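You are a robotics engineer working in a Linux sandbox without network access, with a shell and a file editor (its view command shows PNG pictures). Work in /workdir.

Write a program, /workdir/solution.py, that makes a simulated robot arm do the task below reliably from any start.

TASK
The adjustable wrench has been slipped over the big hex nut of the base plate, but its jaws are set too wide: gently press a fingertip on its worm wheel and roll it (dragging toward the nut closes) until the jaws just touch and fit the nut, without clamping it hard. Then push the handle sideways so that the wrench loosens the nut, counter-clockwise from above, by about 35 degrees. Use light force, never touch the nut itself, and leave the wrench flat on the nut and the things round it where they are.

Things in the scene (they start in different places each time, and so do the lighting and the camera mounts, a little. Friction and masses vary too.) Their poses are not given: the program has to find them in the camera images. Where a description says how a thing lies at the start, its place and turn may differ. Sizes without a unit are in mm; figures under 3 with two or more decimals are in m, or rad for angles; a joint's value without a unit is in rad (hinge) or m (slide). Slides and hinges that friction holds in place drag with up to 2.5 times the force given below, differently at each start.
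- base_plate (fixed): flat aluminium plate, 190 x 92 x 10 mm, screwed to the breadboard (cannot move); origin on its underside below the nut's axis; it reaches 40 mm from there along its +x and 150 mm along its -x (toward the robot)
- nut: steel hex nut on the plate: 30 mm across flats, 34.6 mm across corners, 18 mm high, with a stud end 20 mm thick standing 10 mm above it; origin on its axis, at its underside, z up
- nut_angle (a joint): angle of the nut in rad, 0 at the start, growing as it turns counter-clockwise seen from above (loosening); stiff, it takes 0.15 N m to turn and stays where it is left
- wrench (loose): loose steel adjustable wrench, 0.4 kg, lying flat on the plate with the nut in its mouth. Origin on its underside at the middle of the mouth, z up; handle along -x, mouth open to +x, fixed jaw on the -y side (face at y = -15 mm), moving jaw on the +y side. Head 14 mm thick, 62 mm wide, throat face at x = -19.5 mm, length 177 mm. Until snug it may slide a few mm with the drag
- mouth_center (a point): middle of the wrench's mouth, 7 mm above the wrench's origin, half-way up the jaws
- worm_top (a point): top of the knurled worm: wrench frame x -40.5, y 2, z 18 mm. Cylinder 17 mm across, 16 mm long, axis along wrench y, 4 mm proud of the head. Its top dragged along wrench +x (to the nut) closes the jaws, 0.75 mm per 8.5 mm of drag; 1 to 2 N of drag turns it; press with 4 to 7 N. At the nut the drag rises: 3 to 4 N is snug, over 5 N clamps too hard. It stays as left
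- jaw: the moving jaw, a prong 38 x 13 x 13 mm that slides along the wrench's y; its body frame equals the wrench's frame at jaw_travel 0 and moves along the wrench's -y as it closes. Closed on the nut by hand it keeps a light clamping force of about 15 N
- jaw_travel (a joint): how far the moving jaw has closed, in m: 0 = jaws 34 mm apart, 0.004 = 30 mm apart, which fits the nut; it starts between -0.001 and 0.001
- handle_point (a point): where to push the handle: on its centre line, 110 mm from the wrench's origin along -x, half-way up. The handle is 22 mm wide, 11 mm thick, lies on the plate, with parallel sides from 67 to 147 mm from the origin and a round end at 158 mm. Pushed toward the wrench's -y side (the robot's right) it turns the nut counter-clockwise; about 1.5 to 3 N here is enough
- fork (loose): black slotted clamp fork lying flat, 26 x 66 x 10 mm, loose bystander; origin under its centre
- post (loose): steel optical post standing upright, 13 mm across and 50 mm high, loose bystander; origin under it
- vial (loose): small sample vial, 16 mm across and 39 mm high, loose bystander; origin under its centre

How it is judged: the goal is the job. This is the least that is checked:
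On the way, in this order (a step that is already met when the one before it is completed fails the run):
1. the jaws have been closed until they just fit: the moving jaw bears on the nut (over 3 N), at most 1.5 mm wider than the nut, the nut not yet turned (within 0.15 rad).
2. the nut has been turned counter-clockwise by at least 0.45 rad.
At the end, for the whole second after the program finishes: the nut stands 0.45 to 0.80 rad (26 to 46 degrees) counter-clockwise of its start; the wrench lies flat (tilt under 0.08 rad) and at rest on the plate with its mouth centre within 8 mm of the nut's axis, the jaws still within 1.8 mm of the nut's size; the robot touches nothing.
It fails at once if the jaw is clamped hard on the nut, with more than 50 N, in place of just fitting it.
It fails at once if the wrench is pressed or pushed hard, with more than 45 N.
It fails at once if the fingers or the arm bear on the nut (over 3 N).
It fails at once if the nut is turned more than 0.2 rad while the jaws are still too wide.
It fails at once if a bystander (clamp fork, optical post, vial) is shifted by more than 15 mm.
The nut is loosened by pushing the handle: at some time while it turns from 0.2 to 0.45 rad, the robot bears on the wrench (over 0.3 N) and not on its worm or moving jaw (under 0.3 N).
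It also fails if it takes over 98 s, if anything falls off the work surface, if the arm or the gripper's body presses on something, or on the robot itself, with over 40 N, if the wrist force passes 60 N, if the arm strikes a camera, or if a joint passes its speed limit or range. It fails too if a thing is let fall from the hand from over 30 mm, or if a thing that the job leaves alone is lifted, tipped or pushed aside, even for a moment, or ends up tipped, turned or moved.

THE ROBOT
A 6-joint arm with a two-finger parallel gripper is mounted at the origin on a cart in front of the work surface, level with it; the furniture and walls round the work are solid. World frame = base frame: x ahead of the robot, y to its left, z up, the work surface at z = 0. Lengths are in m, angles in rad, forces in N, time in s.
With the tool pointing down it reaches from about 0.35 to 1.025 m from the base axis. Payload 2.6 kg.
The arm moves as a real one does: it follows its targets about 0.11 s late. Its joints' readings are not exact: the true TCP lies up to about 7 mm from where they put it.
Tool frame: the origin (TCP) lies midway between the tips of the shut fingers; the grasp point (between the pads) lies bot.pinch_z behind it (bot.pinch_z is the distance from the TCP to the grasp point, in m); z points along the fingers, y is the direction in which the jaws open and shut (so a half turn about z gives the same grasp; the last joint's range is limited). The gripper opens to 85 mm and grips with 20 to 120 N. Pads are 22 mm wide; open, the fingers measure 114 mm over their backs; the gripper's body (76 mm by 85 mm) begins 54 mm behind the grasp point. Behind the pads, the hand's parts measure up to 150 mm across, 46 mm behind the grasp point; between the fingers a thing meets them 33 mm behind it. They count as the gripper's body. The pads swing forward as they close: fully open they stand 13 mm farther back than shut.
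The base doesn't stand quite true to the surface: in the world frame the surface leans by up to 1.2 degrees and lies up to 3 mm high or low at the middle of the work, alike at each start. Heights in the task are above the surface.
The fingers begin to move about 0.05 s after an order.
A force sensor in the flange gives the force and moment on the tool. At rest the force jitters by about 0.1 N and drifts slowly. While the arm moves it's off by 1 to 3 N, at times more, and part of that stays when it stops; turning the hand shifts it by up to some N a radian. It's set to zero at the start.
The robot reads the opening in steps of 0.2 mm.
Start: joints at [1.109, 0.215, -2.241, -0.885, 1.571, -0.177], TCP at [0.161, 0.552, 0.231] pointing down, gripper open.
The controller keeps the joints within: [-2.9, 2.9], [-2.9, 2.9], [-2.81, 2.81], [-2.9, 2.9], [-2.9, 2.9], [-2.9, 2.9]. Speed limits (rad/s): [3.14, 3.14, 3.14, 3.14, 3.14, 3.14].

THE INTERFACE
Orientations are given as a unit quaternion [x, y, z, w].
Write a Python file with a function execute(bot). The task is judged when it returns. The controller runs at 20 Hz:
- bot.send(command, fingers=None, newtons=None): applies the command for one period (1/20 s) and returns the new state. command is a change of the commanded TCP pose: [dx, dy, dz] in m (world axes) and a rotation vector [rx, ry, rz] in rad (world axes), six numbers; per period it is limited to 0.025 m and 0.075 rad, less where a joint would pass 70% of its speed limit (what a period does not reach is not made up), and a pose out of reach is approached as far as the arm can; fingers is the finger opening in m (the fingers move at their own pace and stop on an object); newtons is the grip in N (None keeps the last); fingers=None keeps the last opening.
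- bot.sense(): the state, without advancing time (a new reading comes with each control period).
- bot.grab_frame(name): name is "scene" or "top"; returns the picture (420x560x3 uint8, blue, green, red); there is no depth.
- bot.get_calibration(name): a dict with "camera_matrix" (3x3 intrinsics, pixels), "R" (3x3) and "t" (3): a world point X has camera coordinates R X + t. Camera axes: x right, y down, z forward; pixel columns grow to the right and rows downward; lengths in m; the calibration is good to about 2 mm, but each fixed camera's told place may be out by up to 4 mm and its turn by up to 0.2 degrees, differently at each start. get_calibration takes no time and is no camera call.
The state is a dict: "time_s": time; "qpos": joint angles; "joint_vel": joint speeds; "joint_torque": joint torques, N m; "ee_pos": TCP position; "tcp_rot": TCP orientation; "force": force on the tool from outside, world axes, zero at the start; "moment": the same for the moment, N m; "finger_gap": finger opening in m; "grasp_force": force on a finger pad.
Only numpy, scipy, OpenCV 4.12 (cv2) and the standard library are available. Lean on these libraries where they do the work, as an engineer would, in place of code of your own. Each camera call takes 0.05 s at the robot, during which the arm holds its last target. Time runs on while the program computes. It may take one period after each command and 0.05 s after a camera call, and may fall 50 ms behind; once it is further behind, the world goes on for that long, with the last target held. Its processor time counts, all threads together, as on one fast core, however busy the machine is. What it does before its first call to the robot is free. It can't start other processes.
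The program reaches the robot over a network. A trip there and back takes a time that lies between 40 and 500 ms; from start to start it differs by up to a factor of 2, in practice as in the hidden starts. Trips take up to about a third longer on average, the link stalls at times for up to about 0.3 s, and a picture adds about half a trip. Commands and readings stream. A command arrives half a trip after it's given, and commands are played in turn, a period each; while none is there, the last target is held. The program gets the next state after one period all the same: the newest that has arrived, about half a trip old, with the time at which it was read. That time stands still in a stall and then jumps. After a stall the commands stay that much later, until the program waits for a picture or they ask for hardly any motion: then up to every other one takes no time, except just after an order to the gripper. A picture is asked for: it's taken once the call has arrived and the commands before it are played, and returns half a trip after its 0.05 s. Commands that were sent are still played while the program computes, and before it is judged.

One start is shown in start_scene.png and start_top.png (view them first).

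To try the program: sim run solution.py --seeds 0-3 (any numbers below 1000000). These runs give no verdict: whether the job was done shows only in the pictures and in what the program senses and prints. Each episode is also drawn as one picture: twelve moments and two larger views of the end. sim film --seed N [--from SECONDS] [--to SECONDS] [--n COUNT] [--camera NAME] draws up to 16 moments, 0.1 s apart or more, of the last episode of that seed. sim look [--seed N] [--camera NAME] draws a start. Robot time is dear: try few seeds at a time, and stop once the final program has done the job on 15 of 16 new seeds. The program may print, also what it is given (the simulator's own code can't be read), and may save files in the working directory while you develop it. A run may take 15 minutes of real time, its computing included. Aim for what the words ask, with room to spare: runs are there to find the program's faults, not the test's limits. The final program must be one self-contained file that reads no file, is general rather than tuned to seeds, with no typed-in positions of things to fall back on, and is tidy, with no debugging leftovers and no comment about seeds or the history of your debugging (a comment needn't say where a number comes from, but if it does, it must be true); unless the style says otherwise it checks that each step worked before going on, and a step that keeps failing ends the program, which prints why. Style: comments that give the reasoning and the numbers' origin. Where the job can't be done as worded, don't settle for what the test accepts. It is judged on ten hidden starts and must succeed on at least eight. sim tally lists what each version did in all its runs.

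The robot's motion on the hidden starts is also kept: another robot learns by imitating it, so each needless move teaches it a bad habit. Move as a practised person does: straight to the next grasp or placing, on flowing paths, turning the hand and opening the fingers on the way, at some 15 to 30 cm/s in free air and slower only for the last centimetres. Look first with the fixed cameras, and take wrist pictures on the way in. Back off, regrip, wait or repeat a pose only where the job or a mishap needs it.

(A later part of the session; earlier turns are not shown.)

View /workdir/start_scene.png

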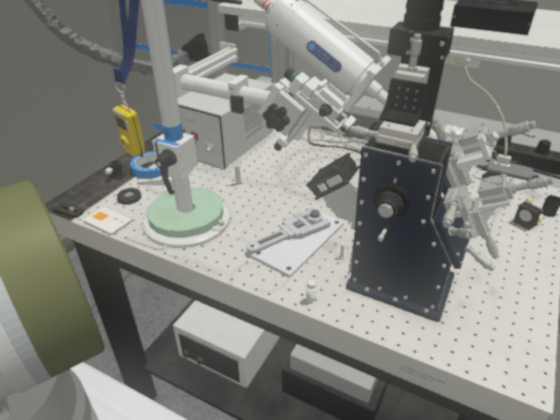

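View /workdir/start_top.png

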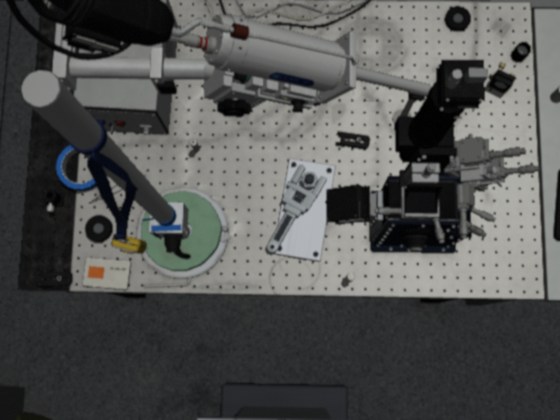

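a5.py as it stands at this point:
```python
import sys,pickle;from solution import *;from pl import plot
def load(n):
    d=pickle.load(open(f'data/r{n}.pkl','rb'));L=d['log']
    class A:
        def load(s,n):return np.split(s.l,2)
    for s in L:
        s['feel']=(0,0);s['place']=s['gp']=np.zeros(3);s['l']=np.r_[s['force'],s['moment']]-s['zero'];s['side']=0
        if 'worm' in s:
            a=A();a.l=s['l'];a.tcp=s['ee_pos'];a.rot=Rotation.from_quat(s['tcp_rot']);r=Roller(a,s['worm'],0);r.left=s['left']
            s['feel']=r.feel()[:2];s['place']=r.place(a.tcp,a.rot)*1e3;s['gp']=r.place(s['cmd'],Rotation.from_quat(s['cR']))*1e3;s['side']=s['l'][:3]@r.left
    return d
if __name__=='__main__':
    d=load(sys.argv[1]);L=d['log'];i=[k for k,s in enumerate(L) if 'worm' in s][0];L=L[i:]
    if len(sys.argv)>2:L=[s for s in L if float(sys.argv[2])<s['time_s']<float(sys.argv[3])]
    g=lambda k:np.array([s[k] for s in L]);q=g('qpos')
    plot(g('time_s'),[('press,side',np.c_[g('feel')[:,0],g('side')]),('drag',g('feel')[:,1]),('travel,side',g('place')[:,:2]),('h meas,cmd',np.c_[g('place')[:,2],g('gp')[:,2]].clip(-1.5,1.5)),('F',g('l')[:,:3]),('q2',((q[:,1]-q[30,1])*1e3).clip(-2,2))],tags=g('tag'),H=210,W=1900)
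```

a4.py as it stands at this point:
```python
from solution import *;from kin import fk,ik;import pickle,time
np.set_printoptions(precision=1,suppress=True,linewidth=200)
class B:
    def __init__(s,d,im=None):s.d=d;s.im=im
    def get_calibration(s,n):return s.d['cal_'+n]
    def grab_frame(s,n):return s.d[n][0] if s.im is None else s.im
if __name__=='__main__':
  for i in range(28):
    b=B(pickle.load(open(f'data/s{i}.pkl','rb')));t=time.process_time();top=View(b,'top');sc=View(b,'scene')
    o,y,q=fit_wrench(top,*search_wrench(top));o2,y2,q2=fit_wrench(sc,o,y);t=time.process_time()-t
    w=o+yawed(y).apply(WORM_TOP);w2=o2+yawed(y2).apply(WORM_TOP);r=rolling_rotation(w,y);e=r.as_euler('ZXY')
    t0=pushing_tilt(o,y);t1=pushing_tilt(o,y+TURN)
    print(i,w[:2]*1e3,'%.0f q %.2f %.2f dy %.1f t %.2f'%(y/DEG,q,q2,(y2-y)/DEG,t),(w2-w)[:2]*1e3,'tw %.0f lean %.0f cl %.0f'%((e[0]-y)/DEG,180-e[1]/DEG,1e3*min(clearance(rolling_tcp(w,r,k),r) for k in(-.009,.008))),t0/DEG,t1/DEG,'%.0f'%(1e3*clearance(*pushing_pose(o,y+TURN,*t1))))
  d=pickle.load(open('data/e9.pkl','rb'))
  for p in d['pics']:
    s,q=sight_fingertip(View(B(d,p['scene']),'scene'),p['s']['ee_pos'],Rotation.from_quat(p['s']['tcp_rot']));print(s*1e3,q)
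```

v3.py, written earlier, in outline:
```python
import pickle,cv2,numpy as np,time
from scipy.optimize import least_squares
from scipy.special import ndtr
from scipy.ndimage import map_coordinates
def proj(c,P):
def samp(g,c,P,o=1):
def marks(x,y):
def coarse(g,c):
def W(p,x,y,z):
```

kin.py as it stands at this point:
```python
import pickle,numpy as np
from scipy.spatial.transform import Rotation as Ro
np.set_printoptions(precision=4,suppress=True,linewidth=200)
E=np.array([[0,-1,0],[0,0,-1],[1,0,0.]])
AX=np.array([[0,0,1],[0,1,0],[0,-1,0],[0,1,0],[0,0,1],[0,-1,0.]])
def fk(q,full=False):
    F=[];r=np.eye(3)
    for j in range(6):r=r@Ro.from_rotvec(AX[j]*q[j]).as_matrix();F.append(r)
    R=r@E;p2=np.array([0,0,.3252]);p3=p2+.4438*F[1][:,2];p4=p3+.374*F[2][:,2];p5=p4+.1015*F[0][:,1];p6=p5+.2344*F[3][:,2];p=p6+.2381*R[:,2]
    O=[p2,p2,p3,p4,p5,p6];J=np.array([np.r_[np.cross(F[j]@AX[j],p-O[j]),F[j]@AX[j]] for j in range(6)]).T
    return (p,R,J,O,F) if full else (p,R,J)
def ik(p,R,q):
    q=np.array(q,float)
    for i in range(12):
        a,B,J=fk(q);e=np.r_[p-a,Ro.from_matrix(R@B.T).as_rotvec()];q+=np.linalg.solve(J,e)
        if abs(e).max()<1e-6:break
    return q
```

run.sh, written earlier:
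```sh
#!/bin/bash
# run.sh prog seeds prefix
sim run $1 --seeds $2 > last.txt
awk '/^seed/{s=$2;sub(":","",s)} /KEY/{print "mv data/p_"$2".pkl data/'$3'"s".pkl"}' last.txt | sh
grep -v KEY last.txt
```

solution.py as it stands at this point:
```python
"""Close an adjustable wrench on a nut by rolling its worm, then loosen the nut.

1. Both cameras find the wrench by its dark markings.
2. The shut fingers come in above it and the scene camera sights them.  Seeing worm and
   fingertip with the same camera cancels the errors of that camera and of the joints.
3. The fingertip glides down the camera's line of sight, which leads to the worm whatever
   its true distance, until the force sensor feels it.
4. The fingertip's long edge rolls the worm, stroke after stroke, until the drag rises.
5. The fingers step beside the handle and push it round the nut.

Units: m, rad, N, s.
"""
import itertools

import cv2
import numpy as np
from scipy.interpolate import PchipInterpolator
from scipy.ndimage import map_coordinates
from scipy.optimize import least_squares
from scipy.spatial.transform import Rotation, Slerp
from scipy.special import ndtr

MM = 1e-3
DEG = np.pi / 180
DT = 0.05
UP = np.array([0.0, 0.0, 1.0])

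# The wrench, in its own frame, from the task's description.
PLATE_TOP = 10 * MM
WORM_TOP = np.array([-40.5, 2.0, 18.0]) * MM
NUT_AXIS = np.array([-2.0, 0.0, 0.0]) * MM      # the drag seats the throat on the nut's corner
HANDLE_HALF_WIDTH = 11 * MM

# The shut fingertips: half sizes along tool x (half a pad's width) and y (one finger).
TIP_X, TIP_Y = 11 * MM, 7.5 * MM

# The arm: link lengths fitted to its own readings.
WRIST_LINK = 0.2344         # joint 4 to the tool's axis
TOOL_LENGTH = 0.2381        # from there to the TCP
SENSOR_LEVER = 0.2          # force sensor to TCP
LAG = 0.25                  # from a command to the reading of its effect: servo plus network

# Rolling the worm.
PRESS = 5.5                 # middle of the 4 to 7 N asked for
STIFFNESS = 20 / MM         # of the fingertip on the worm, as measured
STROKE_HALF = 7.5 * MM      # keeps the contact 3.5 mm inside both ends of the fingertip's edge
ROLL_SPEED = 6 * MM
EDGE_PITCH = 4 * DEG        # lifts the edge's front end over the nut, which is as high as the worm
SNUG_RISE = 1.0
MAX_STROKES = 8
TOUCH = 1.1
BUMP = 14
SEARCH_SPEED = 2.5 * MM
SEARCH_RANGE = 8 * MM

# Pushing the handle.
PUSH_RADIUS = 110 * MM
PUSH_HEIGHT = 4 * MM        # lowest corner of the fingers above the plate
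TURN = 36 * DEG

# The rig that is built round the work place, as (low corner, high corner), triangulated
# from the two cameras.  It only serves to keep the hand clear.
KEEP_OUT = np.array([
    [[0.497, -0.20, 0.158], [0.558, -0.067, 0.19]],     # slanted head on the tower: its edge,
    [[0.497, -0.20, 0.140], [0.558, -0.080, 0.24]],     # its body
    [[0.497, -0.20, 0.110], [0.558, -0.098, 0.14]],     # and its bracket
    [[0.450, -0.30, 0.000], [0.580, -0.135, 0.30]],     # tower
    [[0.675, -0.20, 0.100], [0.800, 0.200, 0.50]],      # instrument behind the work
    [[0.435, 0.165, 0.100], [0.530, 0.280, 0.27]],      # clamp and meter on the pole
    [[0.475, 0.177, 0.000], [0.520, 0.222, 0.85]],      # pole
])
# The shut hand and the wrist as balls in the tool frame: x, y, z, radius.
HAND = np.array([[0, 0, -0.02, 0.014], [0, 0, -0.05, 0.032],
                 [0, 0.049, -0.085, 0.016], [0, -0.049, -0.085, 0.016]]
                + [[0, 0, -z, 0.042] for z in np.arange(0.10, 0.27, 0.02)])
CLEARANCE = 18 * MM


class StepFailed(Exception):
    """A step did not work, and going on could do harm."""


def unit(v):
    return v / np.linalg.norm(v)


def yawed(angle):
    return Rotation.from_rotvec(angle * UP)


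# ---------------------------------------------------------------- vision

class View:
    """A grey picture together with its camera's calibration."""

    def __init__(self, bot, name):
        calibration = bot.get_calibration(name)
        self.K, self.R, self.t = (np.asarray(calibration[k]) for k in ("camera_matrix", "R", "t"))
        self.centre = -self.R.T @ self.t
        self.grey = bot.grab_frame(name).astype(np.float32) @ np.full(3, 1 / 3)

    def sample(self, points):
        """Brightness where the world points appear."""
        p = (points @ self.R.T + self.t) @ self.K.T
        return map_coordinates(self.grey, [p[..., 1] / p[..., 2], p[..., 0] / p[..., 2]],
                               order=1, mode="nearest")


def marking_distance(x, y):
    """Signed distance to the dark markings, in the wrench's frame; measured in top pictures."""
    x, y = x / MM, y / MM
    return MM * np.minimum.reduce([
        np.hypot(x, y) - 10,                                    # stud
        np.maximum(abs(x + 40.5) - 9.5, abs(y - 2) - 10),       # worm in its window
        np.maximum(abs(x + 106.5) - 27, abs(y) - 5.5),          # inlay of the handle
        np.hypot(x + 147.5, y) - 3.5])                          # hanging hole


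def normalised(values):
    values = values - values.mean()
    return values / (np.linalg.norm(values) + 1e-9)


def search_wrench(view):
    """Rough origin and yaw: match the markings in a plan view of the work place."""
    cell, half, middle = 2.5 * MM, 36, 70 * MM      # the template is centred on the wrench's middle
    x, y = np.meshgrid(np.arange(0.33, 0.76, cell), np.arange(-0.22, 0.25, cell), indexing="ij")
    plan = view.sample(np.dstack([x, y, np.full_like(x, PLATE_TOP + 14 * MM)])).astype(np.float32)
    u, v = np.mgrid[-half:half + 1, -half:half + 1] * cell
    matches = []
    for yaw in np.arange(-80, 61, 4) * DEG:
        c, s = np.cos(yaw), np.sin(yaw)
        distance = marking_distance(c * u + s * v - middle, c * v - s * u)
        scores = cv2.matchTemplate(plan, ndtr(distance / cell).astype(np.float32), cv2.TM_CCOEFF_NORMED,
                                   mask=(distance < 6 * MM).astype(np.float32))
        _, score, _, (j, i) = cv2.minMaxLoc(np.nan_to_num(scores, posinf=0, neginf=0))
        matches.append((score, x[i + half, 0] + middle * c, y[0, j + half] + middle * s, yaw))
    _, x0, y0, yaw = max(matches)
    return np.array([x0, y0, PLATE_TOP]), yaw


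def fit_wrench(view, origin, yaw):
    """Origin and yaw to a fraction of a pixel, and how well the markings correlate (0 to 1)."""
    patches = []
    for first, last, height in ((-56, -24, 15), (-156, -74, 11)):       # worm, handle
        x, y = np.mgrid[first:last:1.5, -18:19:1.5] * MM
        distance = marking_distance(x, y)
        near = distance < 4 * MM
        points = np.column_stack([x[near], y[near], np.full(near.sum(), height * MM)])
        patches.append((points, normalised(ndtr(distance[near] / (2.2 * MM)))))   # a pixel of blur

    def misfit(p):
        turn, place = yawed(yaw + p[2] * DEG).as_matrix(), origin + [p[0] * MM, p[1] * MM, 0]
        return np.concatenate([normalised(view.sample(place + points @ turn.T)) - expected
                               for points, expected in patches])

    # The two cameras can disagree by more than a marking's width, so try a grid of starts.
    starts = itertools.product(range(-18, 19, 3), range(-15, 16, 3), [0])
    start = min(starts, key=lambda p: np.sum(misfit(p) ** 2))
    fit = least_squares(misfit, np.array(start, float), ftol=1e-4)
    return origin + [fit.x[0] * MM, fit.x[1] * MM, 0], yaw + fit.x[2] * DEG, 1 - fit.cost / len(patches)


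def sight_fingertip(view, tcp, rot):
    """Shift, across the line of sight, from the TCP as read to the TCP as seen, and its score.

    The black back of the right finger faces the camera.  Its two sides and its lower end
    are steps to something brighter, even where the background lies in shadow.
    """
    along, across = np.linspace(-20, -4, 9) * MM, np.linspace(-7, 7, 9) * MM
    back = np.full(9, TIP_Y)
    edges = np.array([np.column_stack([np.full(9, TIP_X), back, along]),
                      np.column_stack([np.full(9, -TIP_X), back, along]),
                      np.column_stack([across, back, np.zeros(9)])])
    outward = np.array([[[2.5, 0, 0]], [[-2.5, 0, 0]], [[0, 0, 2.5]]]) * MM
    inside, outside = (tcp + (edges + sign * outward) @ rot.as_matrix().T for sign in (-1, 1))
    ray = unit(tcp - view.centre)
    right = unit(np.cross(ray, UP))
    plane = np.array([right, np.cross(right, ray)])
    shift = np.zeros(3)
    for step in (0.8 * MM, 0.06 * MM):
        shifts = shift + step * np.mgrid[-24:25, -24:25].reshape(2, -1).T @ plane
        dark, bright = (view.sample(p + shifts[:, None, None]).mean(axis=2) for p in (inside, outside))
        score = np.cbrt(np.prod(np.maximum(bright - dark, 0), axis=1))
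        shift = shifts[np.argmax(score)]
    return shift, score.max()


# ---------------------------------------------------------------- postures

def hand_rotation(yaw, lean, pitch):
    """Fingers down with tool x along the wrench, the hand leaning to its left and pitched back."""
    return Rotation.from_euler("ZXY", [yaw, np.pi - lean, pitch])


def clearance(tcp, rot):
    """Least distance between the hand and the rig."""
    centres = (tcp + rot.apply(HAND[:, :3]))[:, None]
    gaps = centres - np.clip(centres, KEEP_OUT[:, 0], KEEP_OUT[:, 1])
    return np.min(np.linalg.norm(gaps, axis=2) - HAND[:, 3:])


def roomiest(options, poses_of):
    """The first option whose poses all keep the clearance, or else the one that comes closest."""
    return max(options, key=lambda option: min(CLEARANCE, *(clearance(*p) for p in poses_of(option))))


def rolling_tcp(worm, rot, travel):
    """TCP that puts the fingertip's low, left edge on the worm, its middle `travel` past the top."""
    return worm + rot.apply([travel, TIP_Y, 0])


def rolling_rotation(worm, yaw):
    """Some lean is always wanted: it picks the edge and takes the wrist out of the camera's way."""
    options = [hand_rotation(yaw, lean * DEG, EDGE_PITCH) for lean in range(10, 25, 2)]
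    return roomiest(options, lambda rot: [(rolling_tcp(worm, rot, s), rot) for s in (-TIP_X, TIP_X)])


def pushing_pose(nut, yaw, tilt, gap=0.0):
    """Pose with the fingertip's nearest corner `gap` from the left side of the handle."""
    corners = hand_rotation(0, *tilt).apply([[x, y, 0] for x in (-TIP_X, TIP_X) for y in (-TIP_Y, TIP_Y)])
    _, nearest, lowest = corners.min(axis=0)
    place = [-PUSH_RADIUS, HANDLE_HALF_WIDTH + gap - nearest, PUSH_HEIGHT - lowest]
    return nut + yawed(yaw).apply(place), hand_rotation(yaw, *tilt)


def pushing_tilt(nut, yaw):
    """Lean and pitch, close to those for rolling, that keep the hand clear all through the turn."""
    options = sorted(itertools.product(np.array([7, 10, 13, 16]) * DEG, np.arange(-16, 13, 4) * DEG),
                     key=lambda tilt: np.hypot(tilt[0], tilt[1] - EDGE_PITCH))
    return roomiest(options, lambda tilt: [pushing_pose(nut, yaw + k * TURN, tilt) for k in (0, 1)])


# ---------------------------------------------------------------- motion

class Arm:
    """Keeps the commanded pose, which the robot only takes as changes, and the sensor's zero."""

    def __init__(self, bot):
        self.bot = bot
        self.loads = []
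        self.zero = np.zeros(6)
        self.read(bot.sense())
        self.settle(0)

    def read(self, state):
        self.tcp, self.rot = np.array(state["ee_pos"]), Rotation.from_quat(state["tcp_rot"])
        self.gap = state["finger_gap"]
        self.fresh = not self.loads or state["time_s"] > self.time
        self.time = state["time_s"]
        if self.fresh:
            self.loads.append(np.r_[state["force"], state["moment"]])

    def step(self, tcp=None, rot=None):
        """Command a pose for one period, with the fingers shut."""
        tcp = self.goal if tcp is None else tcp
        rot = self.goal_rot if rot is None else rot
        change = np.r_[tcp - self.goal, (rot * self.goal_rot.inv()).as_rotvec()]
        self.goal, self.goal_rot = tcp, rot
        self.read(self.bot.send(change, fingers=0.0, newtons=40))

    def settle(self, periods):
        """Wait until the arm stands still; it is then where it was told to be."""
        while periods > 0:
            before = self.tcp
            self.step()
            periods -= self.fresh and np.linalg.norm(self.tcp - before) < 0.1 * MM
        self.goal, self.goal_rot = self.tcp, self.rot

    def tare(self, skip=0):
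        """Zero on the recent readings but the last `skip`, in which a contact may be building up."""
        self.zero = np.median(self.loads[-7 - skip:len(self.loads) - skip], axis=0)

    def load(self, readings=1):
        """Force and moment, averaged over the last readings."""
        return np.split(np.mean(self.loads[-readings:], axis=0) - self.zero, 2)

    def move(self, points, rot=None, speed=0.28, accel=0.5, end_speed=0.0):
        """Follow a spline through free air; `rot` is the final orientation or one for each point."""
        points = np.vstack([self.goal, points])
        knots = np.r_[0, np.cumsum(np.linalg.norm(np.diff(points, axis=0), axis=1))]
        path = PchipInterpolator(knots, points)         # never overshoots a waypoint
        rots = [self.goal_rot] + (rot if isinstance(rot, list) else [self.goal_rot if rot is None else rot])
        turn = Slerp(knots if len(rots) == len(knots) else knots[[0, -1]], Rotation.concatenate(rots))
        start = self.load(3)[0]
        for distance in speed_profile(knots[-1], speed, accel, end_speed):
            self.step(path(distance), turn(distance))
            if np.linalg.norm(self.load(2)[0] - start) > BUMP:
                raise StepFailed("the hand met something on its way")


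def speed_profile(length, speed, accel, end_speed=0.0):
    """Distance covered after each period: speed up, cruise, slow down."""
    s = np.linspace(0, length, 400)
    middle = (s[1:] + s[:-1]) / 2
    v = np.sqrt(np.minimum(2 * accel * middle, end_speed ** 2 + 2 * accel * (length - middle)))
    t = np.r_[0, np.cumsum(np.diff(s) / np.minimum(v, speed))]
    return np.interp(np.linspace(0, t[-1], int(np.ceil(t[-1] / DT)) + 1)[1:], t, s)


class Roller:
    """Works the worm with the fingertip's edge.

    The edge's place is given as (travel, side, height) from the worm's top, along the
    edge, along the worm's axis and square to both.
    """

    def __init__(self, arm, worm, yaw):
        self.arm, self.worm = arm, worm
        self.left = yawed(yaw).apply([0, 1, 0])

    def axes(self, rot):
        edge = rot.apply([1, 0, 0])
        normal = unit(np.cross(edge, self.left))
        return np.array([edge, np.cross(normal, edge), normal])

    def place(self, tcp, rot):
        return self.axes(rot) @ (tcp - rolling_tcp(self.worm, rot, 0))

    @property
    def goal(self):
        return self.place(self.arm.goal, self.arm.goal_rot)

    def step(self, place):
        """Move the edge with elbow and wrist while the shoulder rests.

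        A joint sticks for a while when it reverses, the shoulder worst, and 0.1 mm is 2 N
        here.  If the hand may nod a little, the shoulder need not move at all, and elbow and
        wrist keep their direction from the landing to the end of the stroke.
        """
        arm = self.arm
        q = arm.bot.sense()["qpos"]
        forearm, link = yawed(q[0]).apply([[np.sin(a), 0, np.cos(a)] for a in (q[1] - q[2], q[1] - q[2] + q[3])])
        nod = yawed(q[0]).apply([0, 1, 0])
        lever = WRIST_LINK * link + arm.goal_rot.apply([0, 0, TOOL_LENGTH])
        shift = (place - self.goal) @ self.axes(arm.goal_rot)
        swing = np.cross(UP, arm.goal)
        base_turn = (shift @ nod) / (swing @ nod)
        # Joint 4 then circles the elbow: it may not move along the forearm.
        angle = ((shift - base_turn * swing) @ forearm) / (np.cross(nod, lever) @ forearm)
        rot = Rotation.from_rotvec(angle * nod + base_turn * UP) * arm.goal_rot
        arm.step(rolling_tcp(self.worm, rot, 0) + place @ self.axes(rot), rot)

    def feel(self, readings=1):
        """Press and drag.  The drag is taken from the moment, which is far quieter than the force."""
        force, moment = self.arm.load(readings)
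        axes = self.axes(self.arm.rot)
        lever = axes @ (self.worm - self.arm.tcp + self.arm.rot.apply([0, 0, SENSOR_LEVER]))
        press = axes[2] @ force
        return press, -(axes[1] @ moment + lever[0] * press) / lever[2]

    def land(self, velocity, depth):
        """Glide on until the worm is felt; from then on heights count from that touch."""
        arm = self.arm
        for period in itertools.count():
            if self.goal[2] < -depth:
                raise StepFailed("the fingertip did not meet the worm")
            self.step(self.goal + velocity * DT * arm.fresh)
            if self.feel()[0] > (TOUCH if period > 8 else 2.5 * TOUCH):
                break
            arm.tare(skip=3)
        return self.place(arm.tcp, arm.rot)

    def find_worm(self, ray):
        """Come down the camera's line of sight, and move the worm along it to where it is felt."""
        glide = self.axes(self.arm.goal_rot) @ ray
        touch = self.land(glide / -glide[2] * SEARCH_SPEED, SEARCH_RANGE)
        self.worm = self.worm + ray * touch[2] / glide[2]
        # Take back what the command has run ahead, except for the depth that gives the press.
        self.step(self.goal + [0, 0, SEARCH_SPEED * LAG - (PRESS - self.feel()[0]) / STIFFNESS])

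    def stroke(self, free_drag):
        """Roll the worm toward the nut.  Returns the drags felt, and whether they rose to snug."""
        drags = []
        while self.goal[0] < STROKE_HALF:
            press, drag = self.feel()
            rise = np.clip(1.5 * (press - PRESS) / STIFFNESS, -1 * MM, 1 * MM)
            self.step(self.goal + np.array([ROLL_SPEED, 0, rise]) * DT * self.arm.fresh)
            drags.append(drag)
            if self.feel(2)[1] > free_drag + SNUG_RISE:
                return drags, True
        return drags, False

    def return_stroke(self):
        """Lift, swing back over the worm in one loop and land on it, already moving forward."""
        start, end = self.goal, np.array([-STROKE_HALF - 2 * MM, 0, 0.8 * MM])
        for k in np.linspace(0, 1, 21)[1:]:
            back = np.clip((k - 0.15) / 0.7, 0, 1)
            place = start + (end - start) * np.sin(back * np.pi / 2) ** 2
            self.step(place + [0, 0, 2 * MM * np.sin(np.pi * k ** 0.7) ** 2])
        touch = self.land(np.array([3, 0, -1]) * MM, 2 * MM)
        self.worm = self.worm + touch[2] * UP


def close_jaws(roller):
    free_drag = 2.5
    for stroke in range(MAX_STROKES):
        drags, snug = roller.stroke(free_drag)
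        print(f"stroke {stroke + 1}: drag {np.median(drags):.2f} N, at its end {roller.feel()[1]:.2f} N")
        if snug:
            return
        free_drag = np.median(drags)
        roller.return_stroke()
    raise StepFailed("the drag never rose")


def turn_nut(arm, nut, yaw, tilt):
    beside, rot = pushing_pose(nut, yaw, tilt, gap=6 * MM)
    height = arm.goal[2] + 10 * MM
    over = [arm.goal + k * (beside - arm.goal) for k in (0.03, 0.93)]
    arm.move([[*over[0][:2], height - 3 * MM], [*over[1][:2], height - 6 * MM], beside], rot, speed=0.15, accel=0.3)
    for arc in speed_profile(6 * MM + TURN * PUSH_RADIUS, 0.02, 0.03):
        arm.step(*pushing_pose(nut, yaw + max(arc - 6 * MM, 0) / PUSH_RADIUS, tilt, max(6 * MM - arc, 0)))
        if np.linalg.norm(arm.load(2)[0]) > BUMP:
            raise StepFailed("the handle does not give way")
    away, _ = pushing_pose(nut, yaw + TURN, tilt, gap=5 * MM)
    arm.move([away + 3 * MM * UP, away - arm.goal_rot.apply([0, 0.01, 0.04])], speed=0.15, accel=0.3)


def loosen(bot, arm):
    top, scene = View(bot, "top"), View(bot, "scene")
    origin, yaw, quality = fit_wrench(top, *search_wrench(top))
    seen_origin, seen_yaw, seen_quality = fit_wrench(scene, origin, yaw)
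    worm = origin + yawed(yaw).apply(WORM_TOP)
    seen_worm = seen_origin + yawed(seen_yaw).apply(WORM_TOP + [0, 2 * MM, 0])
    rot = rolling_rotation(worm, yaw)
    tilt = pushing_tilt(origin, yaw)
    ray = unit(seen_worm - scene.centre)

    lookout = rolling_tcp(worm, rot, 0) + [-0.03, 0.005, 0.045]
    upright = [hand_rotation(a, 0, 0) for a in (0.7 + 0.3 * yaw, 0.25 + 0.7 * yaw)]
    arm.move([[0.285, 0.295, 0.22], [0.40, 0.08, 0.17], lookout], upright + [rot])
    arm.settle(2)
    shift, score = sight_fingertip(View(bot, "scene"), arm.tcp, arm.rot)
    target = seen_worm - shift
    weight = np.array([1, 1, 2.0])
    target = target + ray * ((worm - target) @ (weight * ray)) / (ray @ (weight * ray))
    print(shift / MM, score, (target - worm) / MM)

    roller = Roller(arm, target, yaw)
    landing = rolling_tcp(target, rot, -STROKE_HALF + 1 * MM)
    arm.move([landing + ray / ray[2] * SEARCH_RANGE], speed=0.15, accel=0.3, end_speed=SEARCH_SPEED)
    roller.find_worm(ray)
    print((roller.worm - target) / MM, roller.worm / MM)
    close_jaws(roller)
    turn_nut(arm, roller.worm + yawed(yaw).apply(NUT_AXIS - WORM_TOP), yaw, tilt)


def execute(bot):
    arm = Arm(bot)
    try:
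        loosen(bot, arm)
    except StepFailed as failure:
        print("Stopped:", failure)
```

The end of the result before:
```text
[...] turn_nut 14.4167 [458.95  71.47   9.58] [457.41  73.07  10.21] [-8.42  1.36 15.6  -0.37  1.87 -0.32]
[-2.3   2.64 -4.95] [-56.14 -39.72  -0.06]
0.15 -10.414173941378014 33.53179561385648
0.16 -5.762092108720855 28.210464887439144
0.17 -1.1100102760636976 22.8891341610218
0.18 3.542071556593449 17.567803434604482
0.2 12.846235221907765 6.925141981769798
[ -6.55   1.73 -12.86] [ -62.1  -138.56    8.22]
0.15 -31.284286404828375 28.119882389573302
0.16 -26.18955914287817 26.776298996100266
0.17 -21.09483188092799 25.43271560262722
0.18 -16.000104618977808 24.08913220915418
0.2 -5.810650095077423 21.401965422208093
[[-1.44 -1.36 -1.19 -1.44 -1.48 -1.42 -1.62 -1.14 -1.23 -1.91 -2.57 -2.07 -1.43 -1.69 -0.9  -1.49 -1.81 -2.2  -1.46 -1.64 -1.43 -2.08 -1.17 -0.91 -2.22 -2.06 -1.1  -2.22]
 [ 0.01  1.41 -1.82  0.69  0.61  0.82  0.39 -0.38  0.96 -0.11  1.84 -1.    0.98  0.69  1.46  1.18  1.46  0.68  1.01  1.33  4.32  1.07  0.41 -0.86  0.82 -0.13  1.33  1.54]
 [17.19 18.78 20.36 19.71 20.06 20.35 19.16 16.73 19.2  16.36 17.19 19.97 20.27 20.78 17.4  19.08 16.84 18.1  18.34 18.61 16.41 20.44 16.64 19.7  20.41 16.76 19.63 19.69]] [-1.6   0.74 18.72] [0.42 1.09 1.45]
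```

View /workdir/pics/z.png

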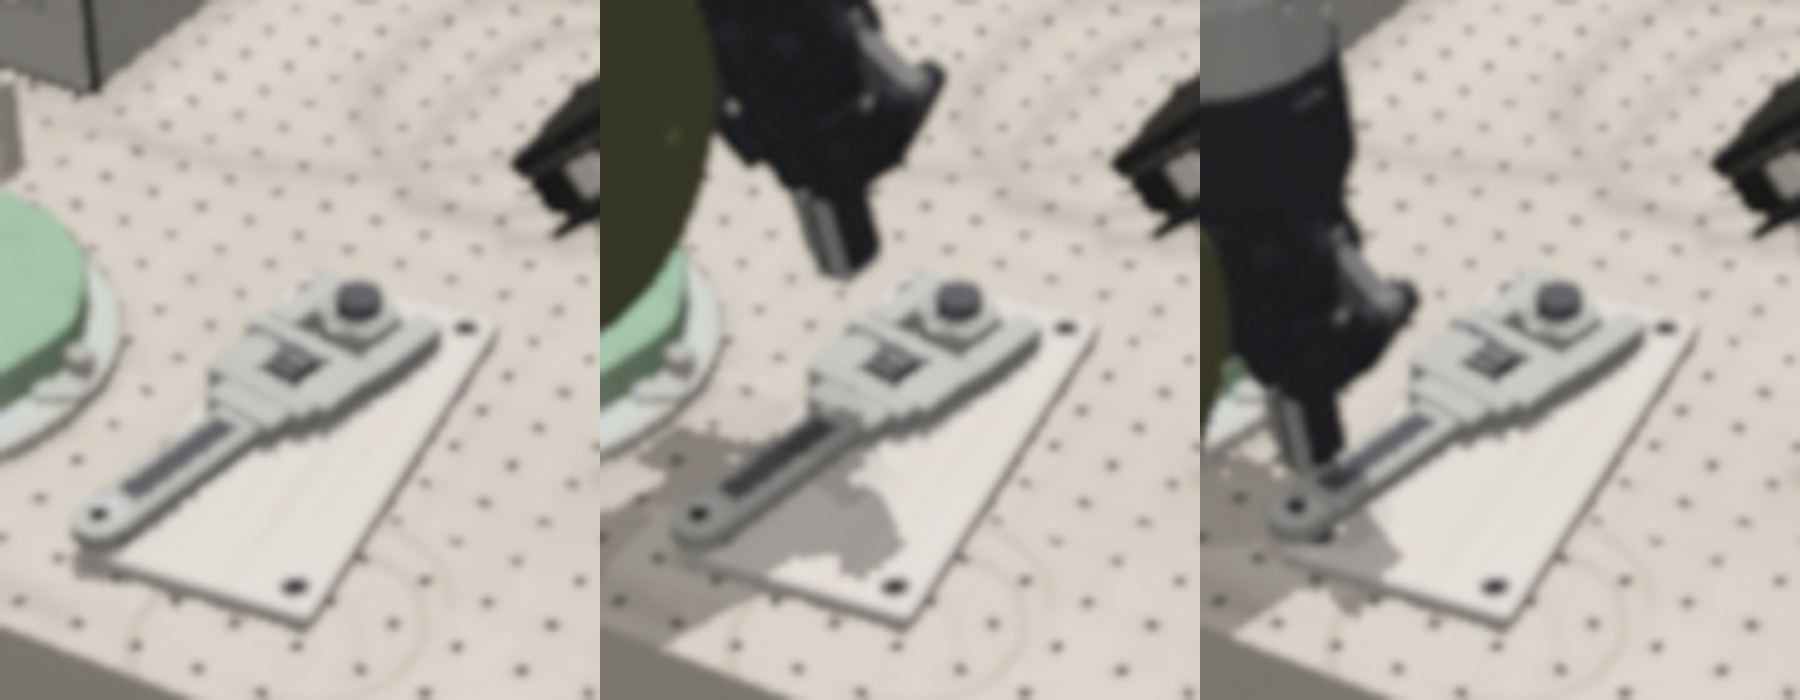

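```bash
cd /workdir; cat > a7.py <<'E'
from a5 import *;from a4 import B;from v3 import proj
np.set_printoptions(precision=2,suppress=True,linewidth=200)
d=load(sys.argv[1]);c=d['cal_scene'];top=View(B(d,d['pics'][0][1]),'top');o,y,q=fit_wrench(top,*search_wrench(top));print(o*1e3,y/DEG);out=[];S=12
for n,im,s in d['pics']:
    if n!='scene':continue
    v=View(B(d,im),n);o2,y2,q=fit_wrench(v,o,y);print('wrench',o2*1e3,y2/DEG,q)
    if s['ee_pos'][1]>.4:continue
    R=Rotation.from_quat(s['tcp_rot']);sh,q=sight_fingertip(v,s['ee_pos'],R);print(s['ee_pos']*1e3,sh*1e3,q,s['force'],s['finger_gap'])
    u=proj(c,s['ee_pos']).astype(int)-[30,40];im=cv2.resize((((im/255)**.7)*255).astype('u1')[u[1]:u[1]+70,u[0]:u[0]+70],None,fx=S,fy=S,interpolation=cv2.INTER_CUBIC)
    f=lambda P:tuple(((proj(c,P)-u+.5)*S).astype(int))
    for V,g,col in((np.array(list(itertools.product([-.011,.011],[-.0075,.0075],[0,-.0375]))),lambda a:s['ee_pos']+sh+R.apply(a),(0,0,255)),(np.array(list(itertools.product([-.147,-.072],[-.011,.011],[0,.011]))),lambda a:o2+yawed(y2).apply(a),(0,255,0))):
      for a,b in itertools.combinations(V,2):
        if (a!=b).sum()==1:cv2.line(im,f(g(a)),f(g(b)),col)
    out.append(im)
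cv2.imwrite('pics/z.png',np.hstack(out))
E
python3 a7.py 9; sim film --seed 9 --from 7.5 --to 15 --n 6
```

View /workdir/pics/z.png

```text
[577.17  29.51  10.  ] -12.131782506864003
wrench [570.51  29.35  10.  ] -13.308732825950548 0.9548544005216743
wrench [570.59  29.13  10.  ] -13.398634681224493 0.9463498005994198
[507.29  39.45  78.89] [4.09 4.41 8.03] 69.76513564350907 [-2.86 -1.28 -0.6 ] 0.0
wrench [572.53  29.19  10.  ] -14.58465352612881 0.7523200734652706
[457.52  73.12  10.24] [5.09 5.13 8.4 ] 53.77327264693347 [-12.98  -1.26  14.68] 0.0
picture: /workdir/pics/part_1_9.png
```

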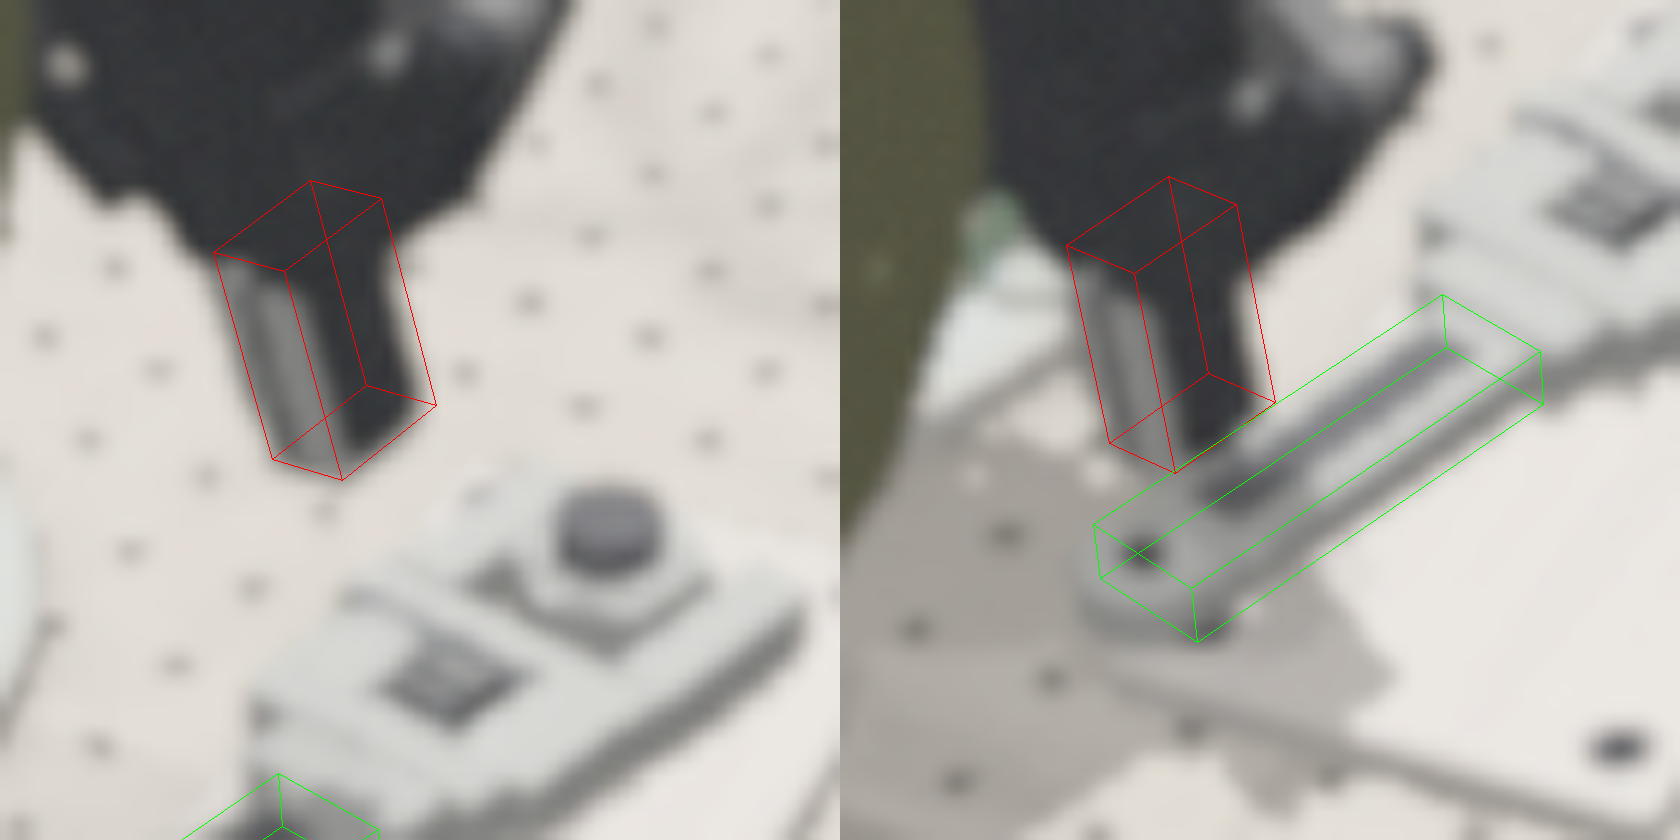

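```bash
cd /workdir; python3 - <<'E'
s=open('solution.py').read()
s=s.replace("self.grey = bot.grab_frame(name).astype(np.float32) @ np.full(3, 1 / 3)","""# Undo the gamma, or the blur would make dark things look thinner than they are.
        self.grey = (cv2.cvtColor(bot.grab_frame(name), cv2.COLOR_BGR2GRAY) / np.float32(255)) ** 2.2""")
open('solution.py','w').write(s)
i=s.index("    roller = Roller(arm, target, yaw)");j=s.index("def execute")
s=s[:i]+'''    np.set_printoptions(precision=2,suppress=True)
    org=target+ray/ray[2]*(.023-target[2])-yawed(yaw).apply(WORM_TOP);print('org',org/MM)
    def probe(name,x,y,z,r):
        p=org+yawed(yaw).apply(np.array([x,y,z])*MM)
        arm.move([[*p[:2],.036]],r,speed=.1);arm.move([p+7*MM*UP],speed=.03);arm.settle(8);arm.tare()
        for i in range(130):
            arm.step(arm.goal-.1*MM*UP)
            if arm.load()[0][2]>1.5:break
        t=arm.tcp
        for i in range(16):arm.step()
        print(name,z,yawed(-yaw).apply(t-org)/MM,[arm.rot.inv().apply(v) for v in arm.load(8)]);View(bot,'scene')
        arm.move([[*p[:2],.036]],speed=.05)
    up=hand_rotation(yaw,0,0)
    probe('plate',-105,-40,0,up);probe('plate lean',-105,-40.1,0,rot);probe('handle',-100,0,11,up);probe('head',-45,-22,14,up)
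    w=org+yawed(yaw).apply(WORM_TOP);roller = Roller(arm, w, yaw)
    arm.move([rolling_tcp(w,rot,-2*MM)+10*MM*UP],rot,speed=.05);arm.move([arm.goal-6*MM*UP],speed=.02);arm.settle(15)
    global STROKE_HALF,ROLL_SPEED
    roller.land(np.array([0,0,-1.5])*MM,3*MM);ROLL_SPEED=4*MM
    for k in range(2):
        STROKE_HALF=14*MM;roller.stroke(4);STROKE_HALF=9*MM
        if k==0:roller.return_stroke()


'''+s[j:]
open('dev.py','w').write(s+open('wrap.txt').read())
E
./run.sh dev.py 9 r; python3 - <<'E'
import os;os.chdir('/workdir')
from a5 import *
L=load(9)['log'];t=[s['time_s'] for s in L if 'worm' in s];os.system(f'python3 a5.py 9 {t[0]} 99')
E
```

View /workdir/pics/z.png

```text
seed 9: ran (47.47 s, 0.24 s of it while the program computed)
  peaks (forces smoothed over 0.04 s; joint_speed as a share of its limit): {'wrist_N': 8.79, 'joint_speed': 0.34}
  printed:
    [2.99051227 3.72925381 6.24495816] 0.23876144 [-9.72481396 -1.48489569 -5.90988193]
    org [567.15  28.3    5.  ]
    plate 0 [-104.94  -40.04    2.51] [array([-4.08,  0.27, -8.17]), array([-0.07, -0.87, -0.  ])]
    plate lean 0 [-104.85  -40.11    3.02] [array([-3.46,  0.26, -7.57]), array([ 0.03, -0.74, -0.02])]
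    handle 11 [-99.89   0.12  13.11] [array([-2.46, -0.  , -7.55]), array([-0.06, -0.52,  0.  ])]
    head 14 [-44.82 -22.11  15.44] [array([-2.82,  0.4 , -7.57]), array([-0.03, -0.54, -0.01])]
seed 9 drawn, picture: /workdir/pics/film_31_9.png
1 run
```

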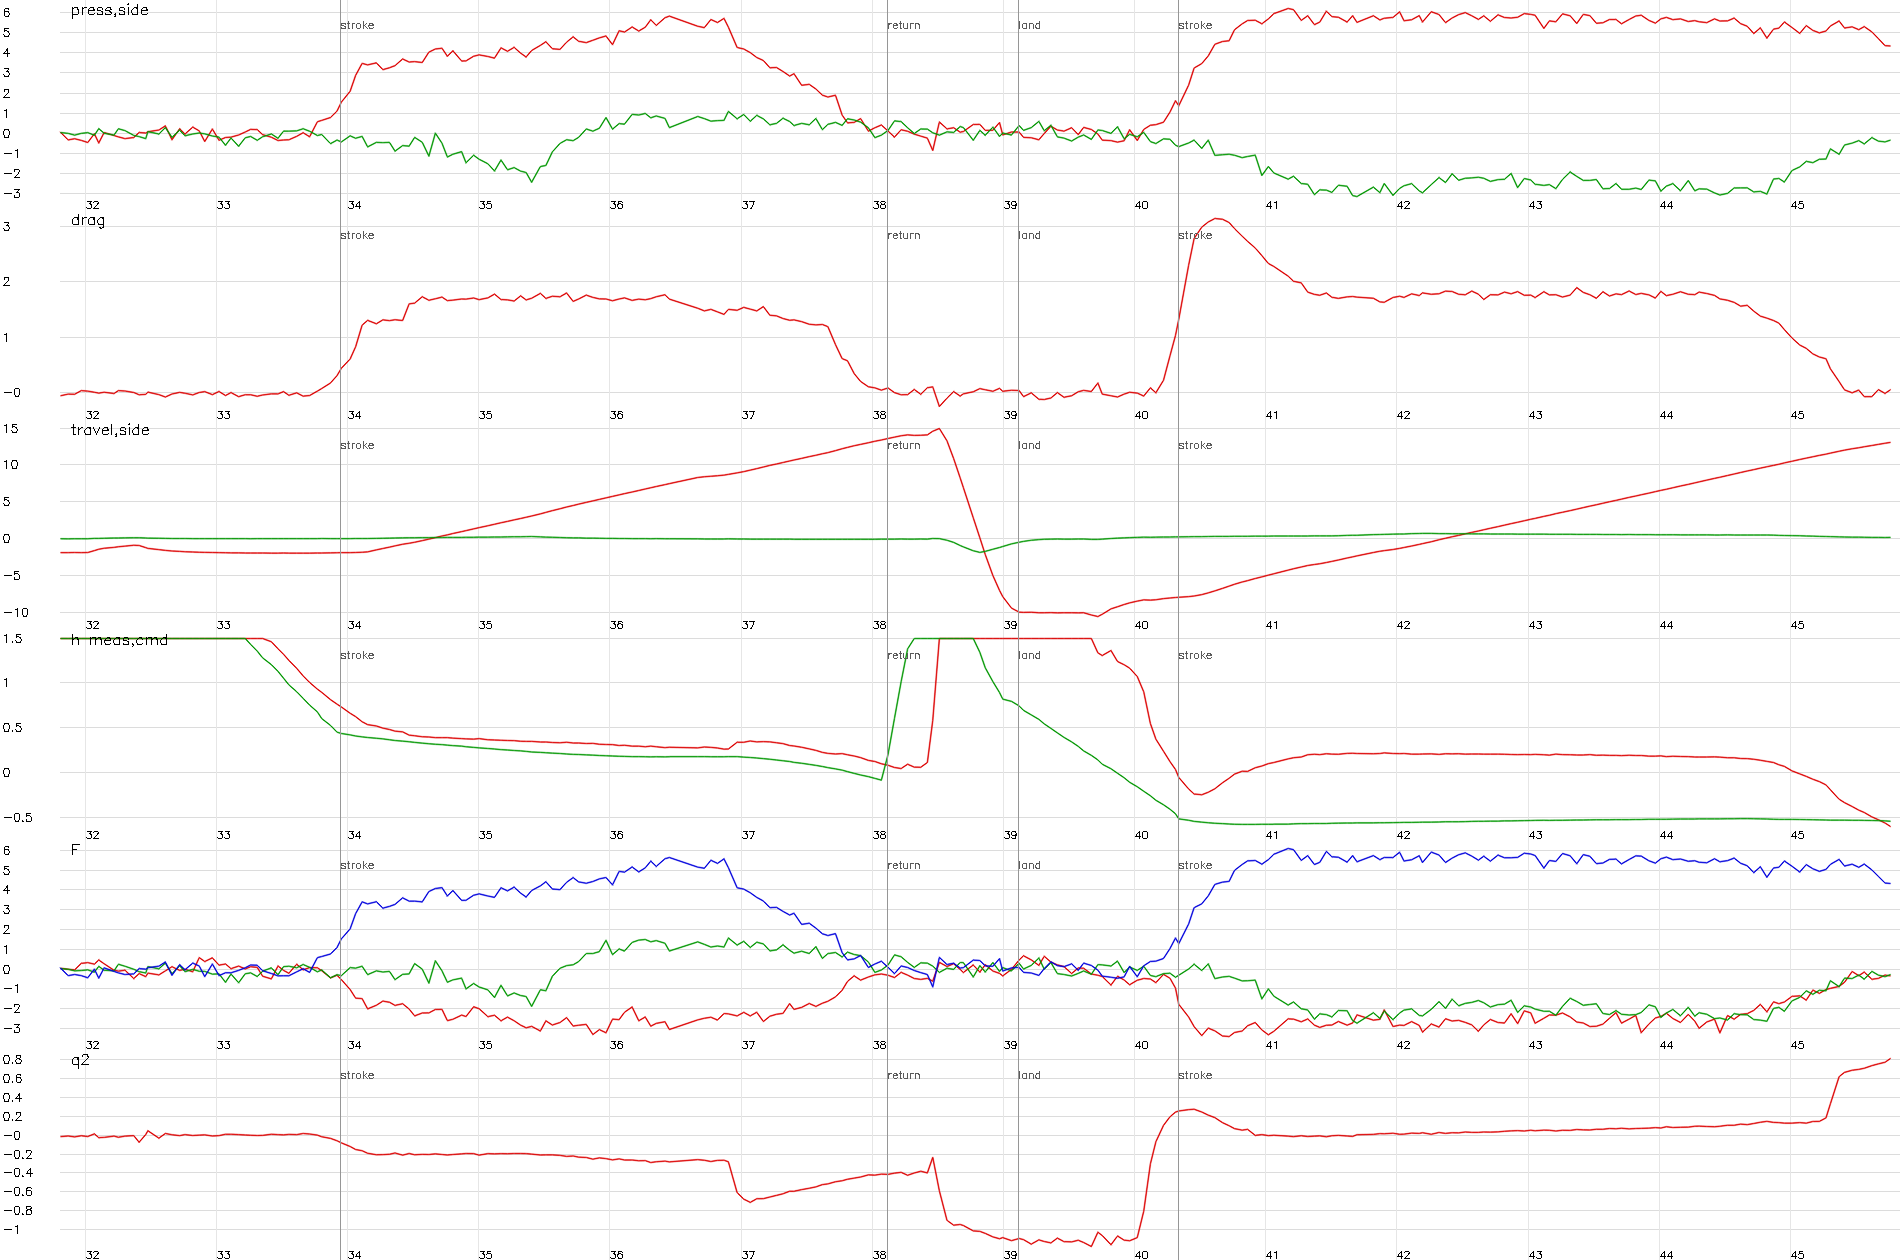

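```bash
cd /workdir; cp data/r9.pkl data/r1009.pkl; cat > a8.py <<'E'
from a5 import *;from kin import fk,ik
L=load(sys.argv[1])['log'];p0,R0,_=fk([1.109,0.215,-2.241,-0.885,1.571,-0.177]);s0=pickle.load(open('data/s9.pkl','rb'))['s'];dp=p0-s0['ee_pos'];dR=Rotation.from_quat(s0['tcp_rot']).as_matrix().T@R0
c=np.cumsum([s['c'][:3] for s in L],0)+p0 if 'c' in L[0] else None
if c is not None:
    R=Rotation.from_matrix(R0)
    for s,p in zip(L,c):R=Rotation.from_rotvec(s['c'][3:])*R;s['cmd']=p;s['cR']=R.as_quat()
L=[s for s in L if float(sys.argv[2])<s['time_s']<float(sys.argv[3])];g=lambda k:np.array([s[k] for s in L]);q=g('qpos')
qc=np.array([ik(s['cmd'],Rotation.from_quat(s['cR']).as_matrix(),s['qpos']) for s in L]);T=g('joint_torque')
plot(g('time_s'),[('F',np.c_[g('feel'),g('side')]),('q2 meas cmd',(np.c_[q[:,1],qc[:,1]]-q[0,1])*1e3),('q4',(np.c_[q[:,3],qc[:,3]]-q[0,3])*1e3),('err',((q-qc)*1e3).clip(-6,6)[:,:5]),('tau',(T-T[0])[:,:5])],tags=g('tag'),H=240,W=1900)
E
python3 a8.py 1009 31.5 46
sed -i 's/zero=arm.zero)/zero=arm.zero,c=c)/' wrap.txt
python3 - <<'E'
s=open('solution.py').read()
i=s.index("    roller = Roller(arm, target, yaw)");j=s.index("def execute")
s=s[:i]+'''    np.set_printoptions(precision=2,suppress=True)
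    org=target+ray/ray[2]*(.023-target[2])-yawed(yaw).apply(WORM_TOP);org[2]=.0075;yaw+=16.4*DEG;Y=yawed(yaw);up=hand_rotation(yaw,0,0);y=-58
    for dep in (1.5,3,4.5,6,7.5,8.7):
        p=org+Y.apply(np.array([-110,y,-dep])*MM)
        if dep==1.5:arm.move([[*p[:2],.036]],up,speed=.1)
        arm.move([p],speed=.015);arm.settle(6);arm.tare()
        for i in range(130):
            arm.step(arm.goal+Y.apply([0,.15*MM,0]))
            if np.linalg.norm(arm.load()[1])>.2:break
        t=Y.inv().apply(arm.tcp-org)/MM
        for i in range(8):arm.step()
        print(dep,t,[Y.inv().apply(v) for v in arm.load(4)]);y=min(t[1]-4,-63)
        arm.move([org+Y.apply(np.array([-110,y,-dep])*MM)],speed=.03)


'''+s[j:]
open('dev.py','w').write(s+open('wrap.txt').read())
E
./run.sh dev.py 9 r
```

View /workdir/pics/z.png

```text
seed 9: ran (36.02 s, 0.24 s of it while the program computed)
  peaks (forces smoothed over 0.04 s; joint_speed as a share of its limit): {'wrist_N': 6.04, 'joint_speed': 0.34}
  printed:
    [2.99051227 3.72925381 6.24495816] 0.23876144 [-9.72481396 -1.48489569 -5.90988193]
    1.5 [-110.02  -52.17   -1.72] [array([ 0.79, -3.79, -2.83]), array([-0.79, -0.15, -0.03])]
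    3 [-109.99  -52.2    -2.94] [array([ 0.71, -4.39, -1.07]), array([-0.83, -0.11, -0.04])]
    4.5 [-109.9   -52.22   -4.35] [array([ 0.63, -4.65, -2.86]), array([-0.99, -0.14, -0.04])]
    6 [-110.39  -57.09   -6.69] [array([-0.24, -1.01,  0.39]), array([-0.07, -0.  ,  0.01])]
    7.5 [-109.98  -57.37   -7.46] [array([ 1.28, -4.79, -2.22]), array([-0.9 , -0.19, -0.02])]
    8.7 [-109.95  -57.94   -8.88] [array([ 1.65, -4.65, -1.93]), array([-0.78, -0.25, -0.02])]
seed 9 drawn, picture: /workdir/pics/film_32_9.png
1 run
```

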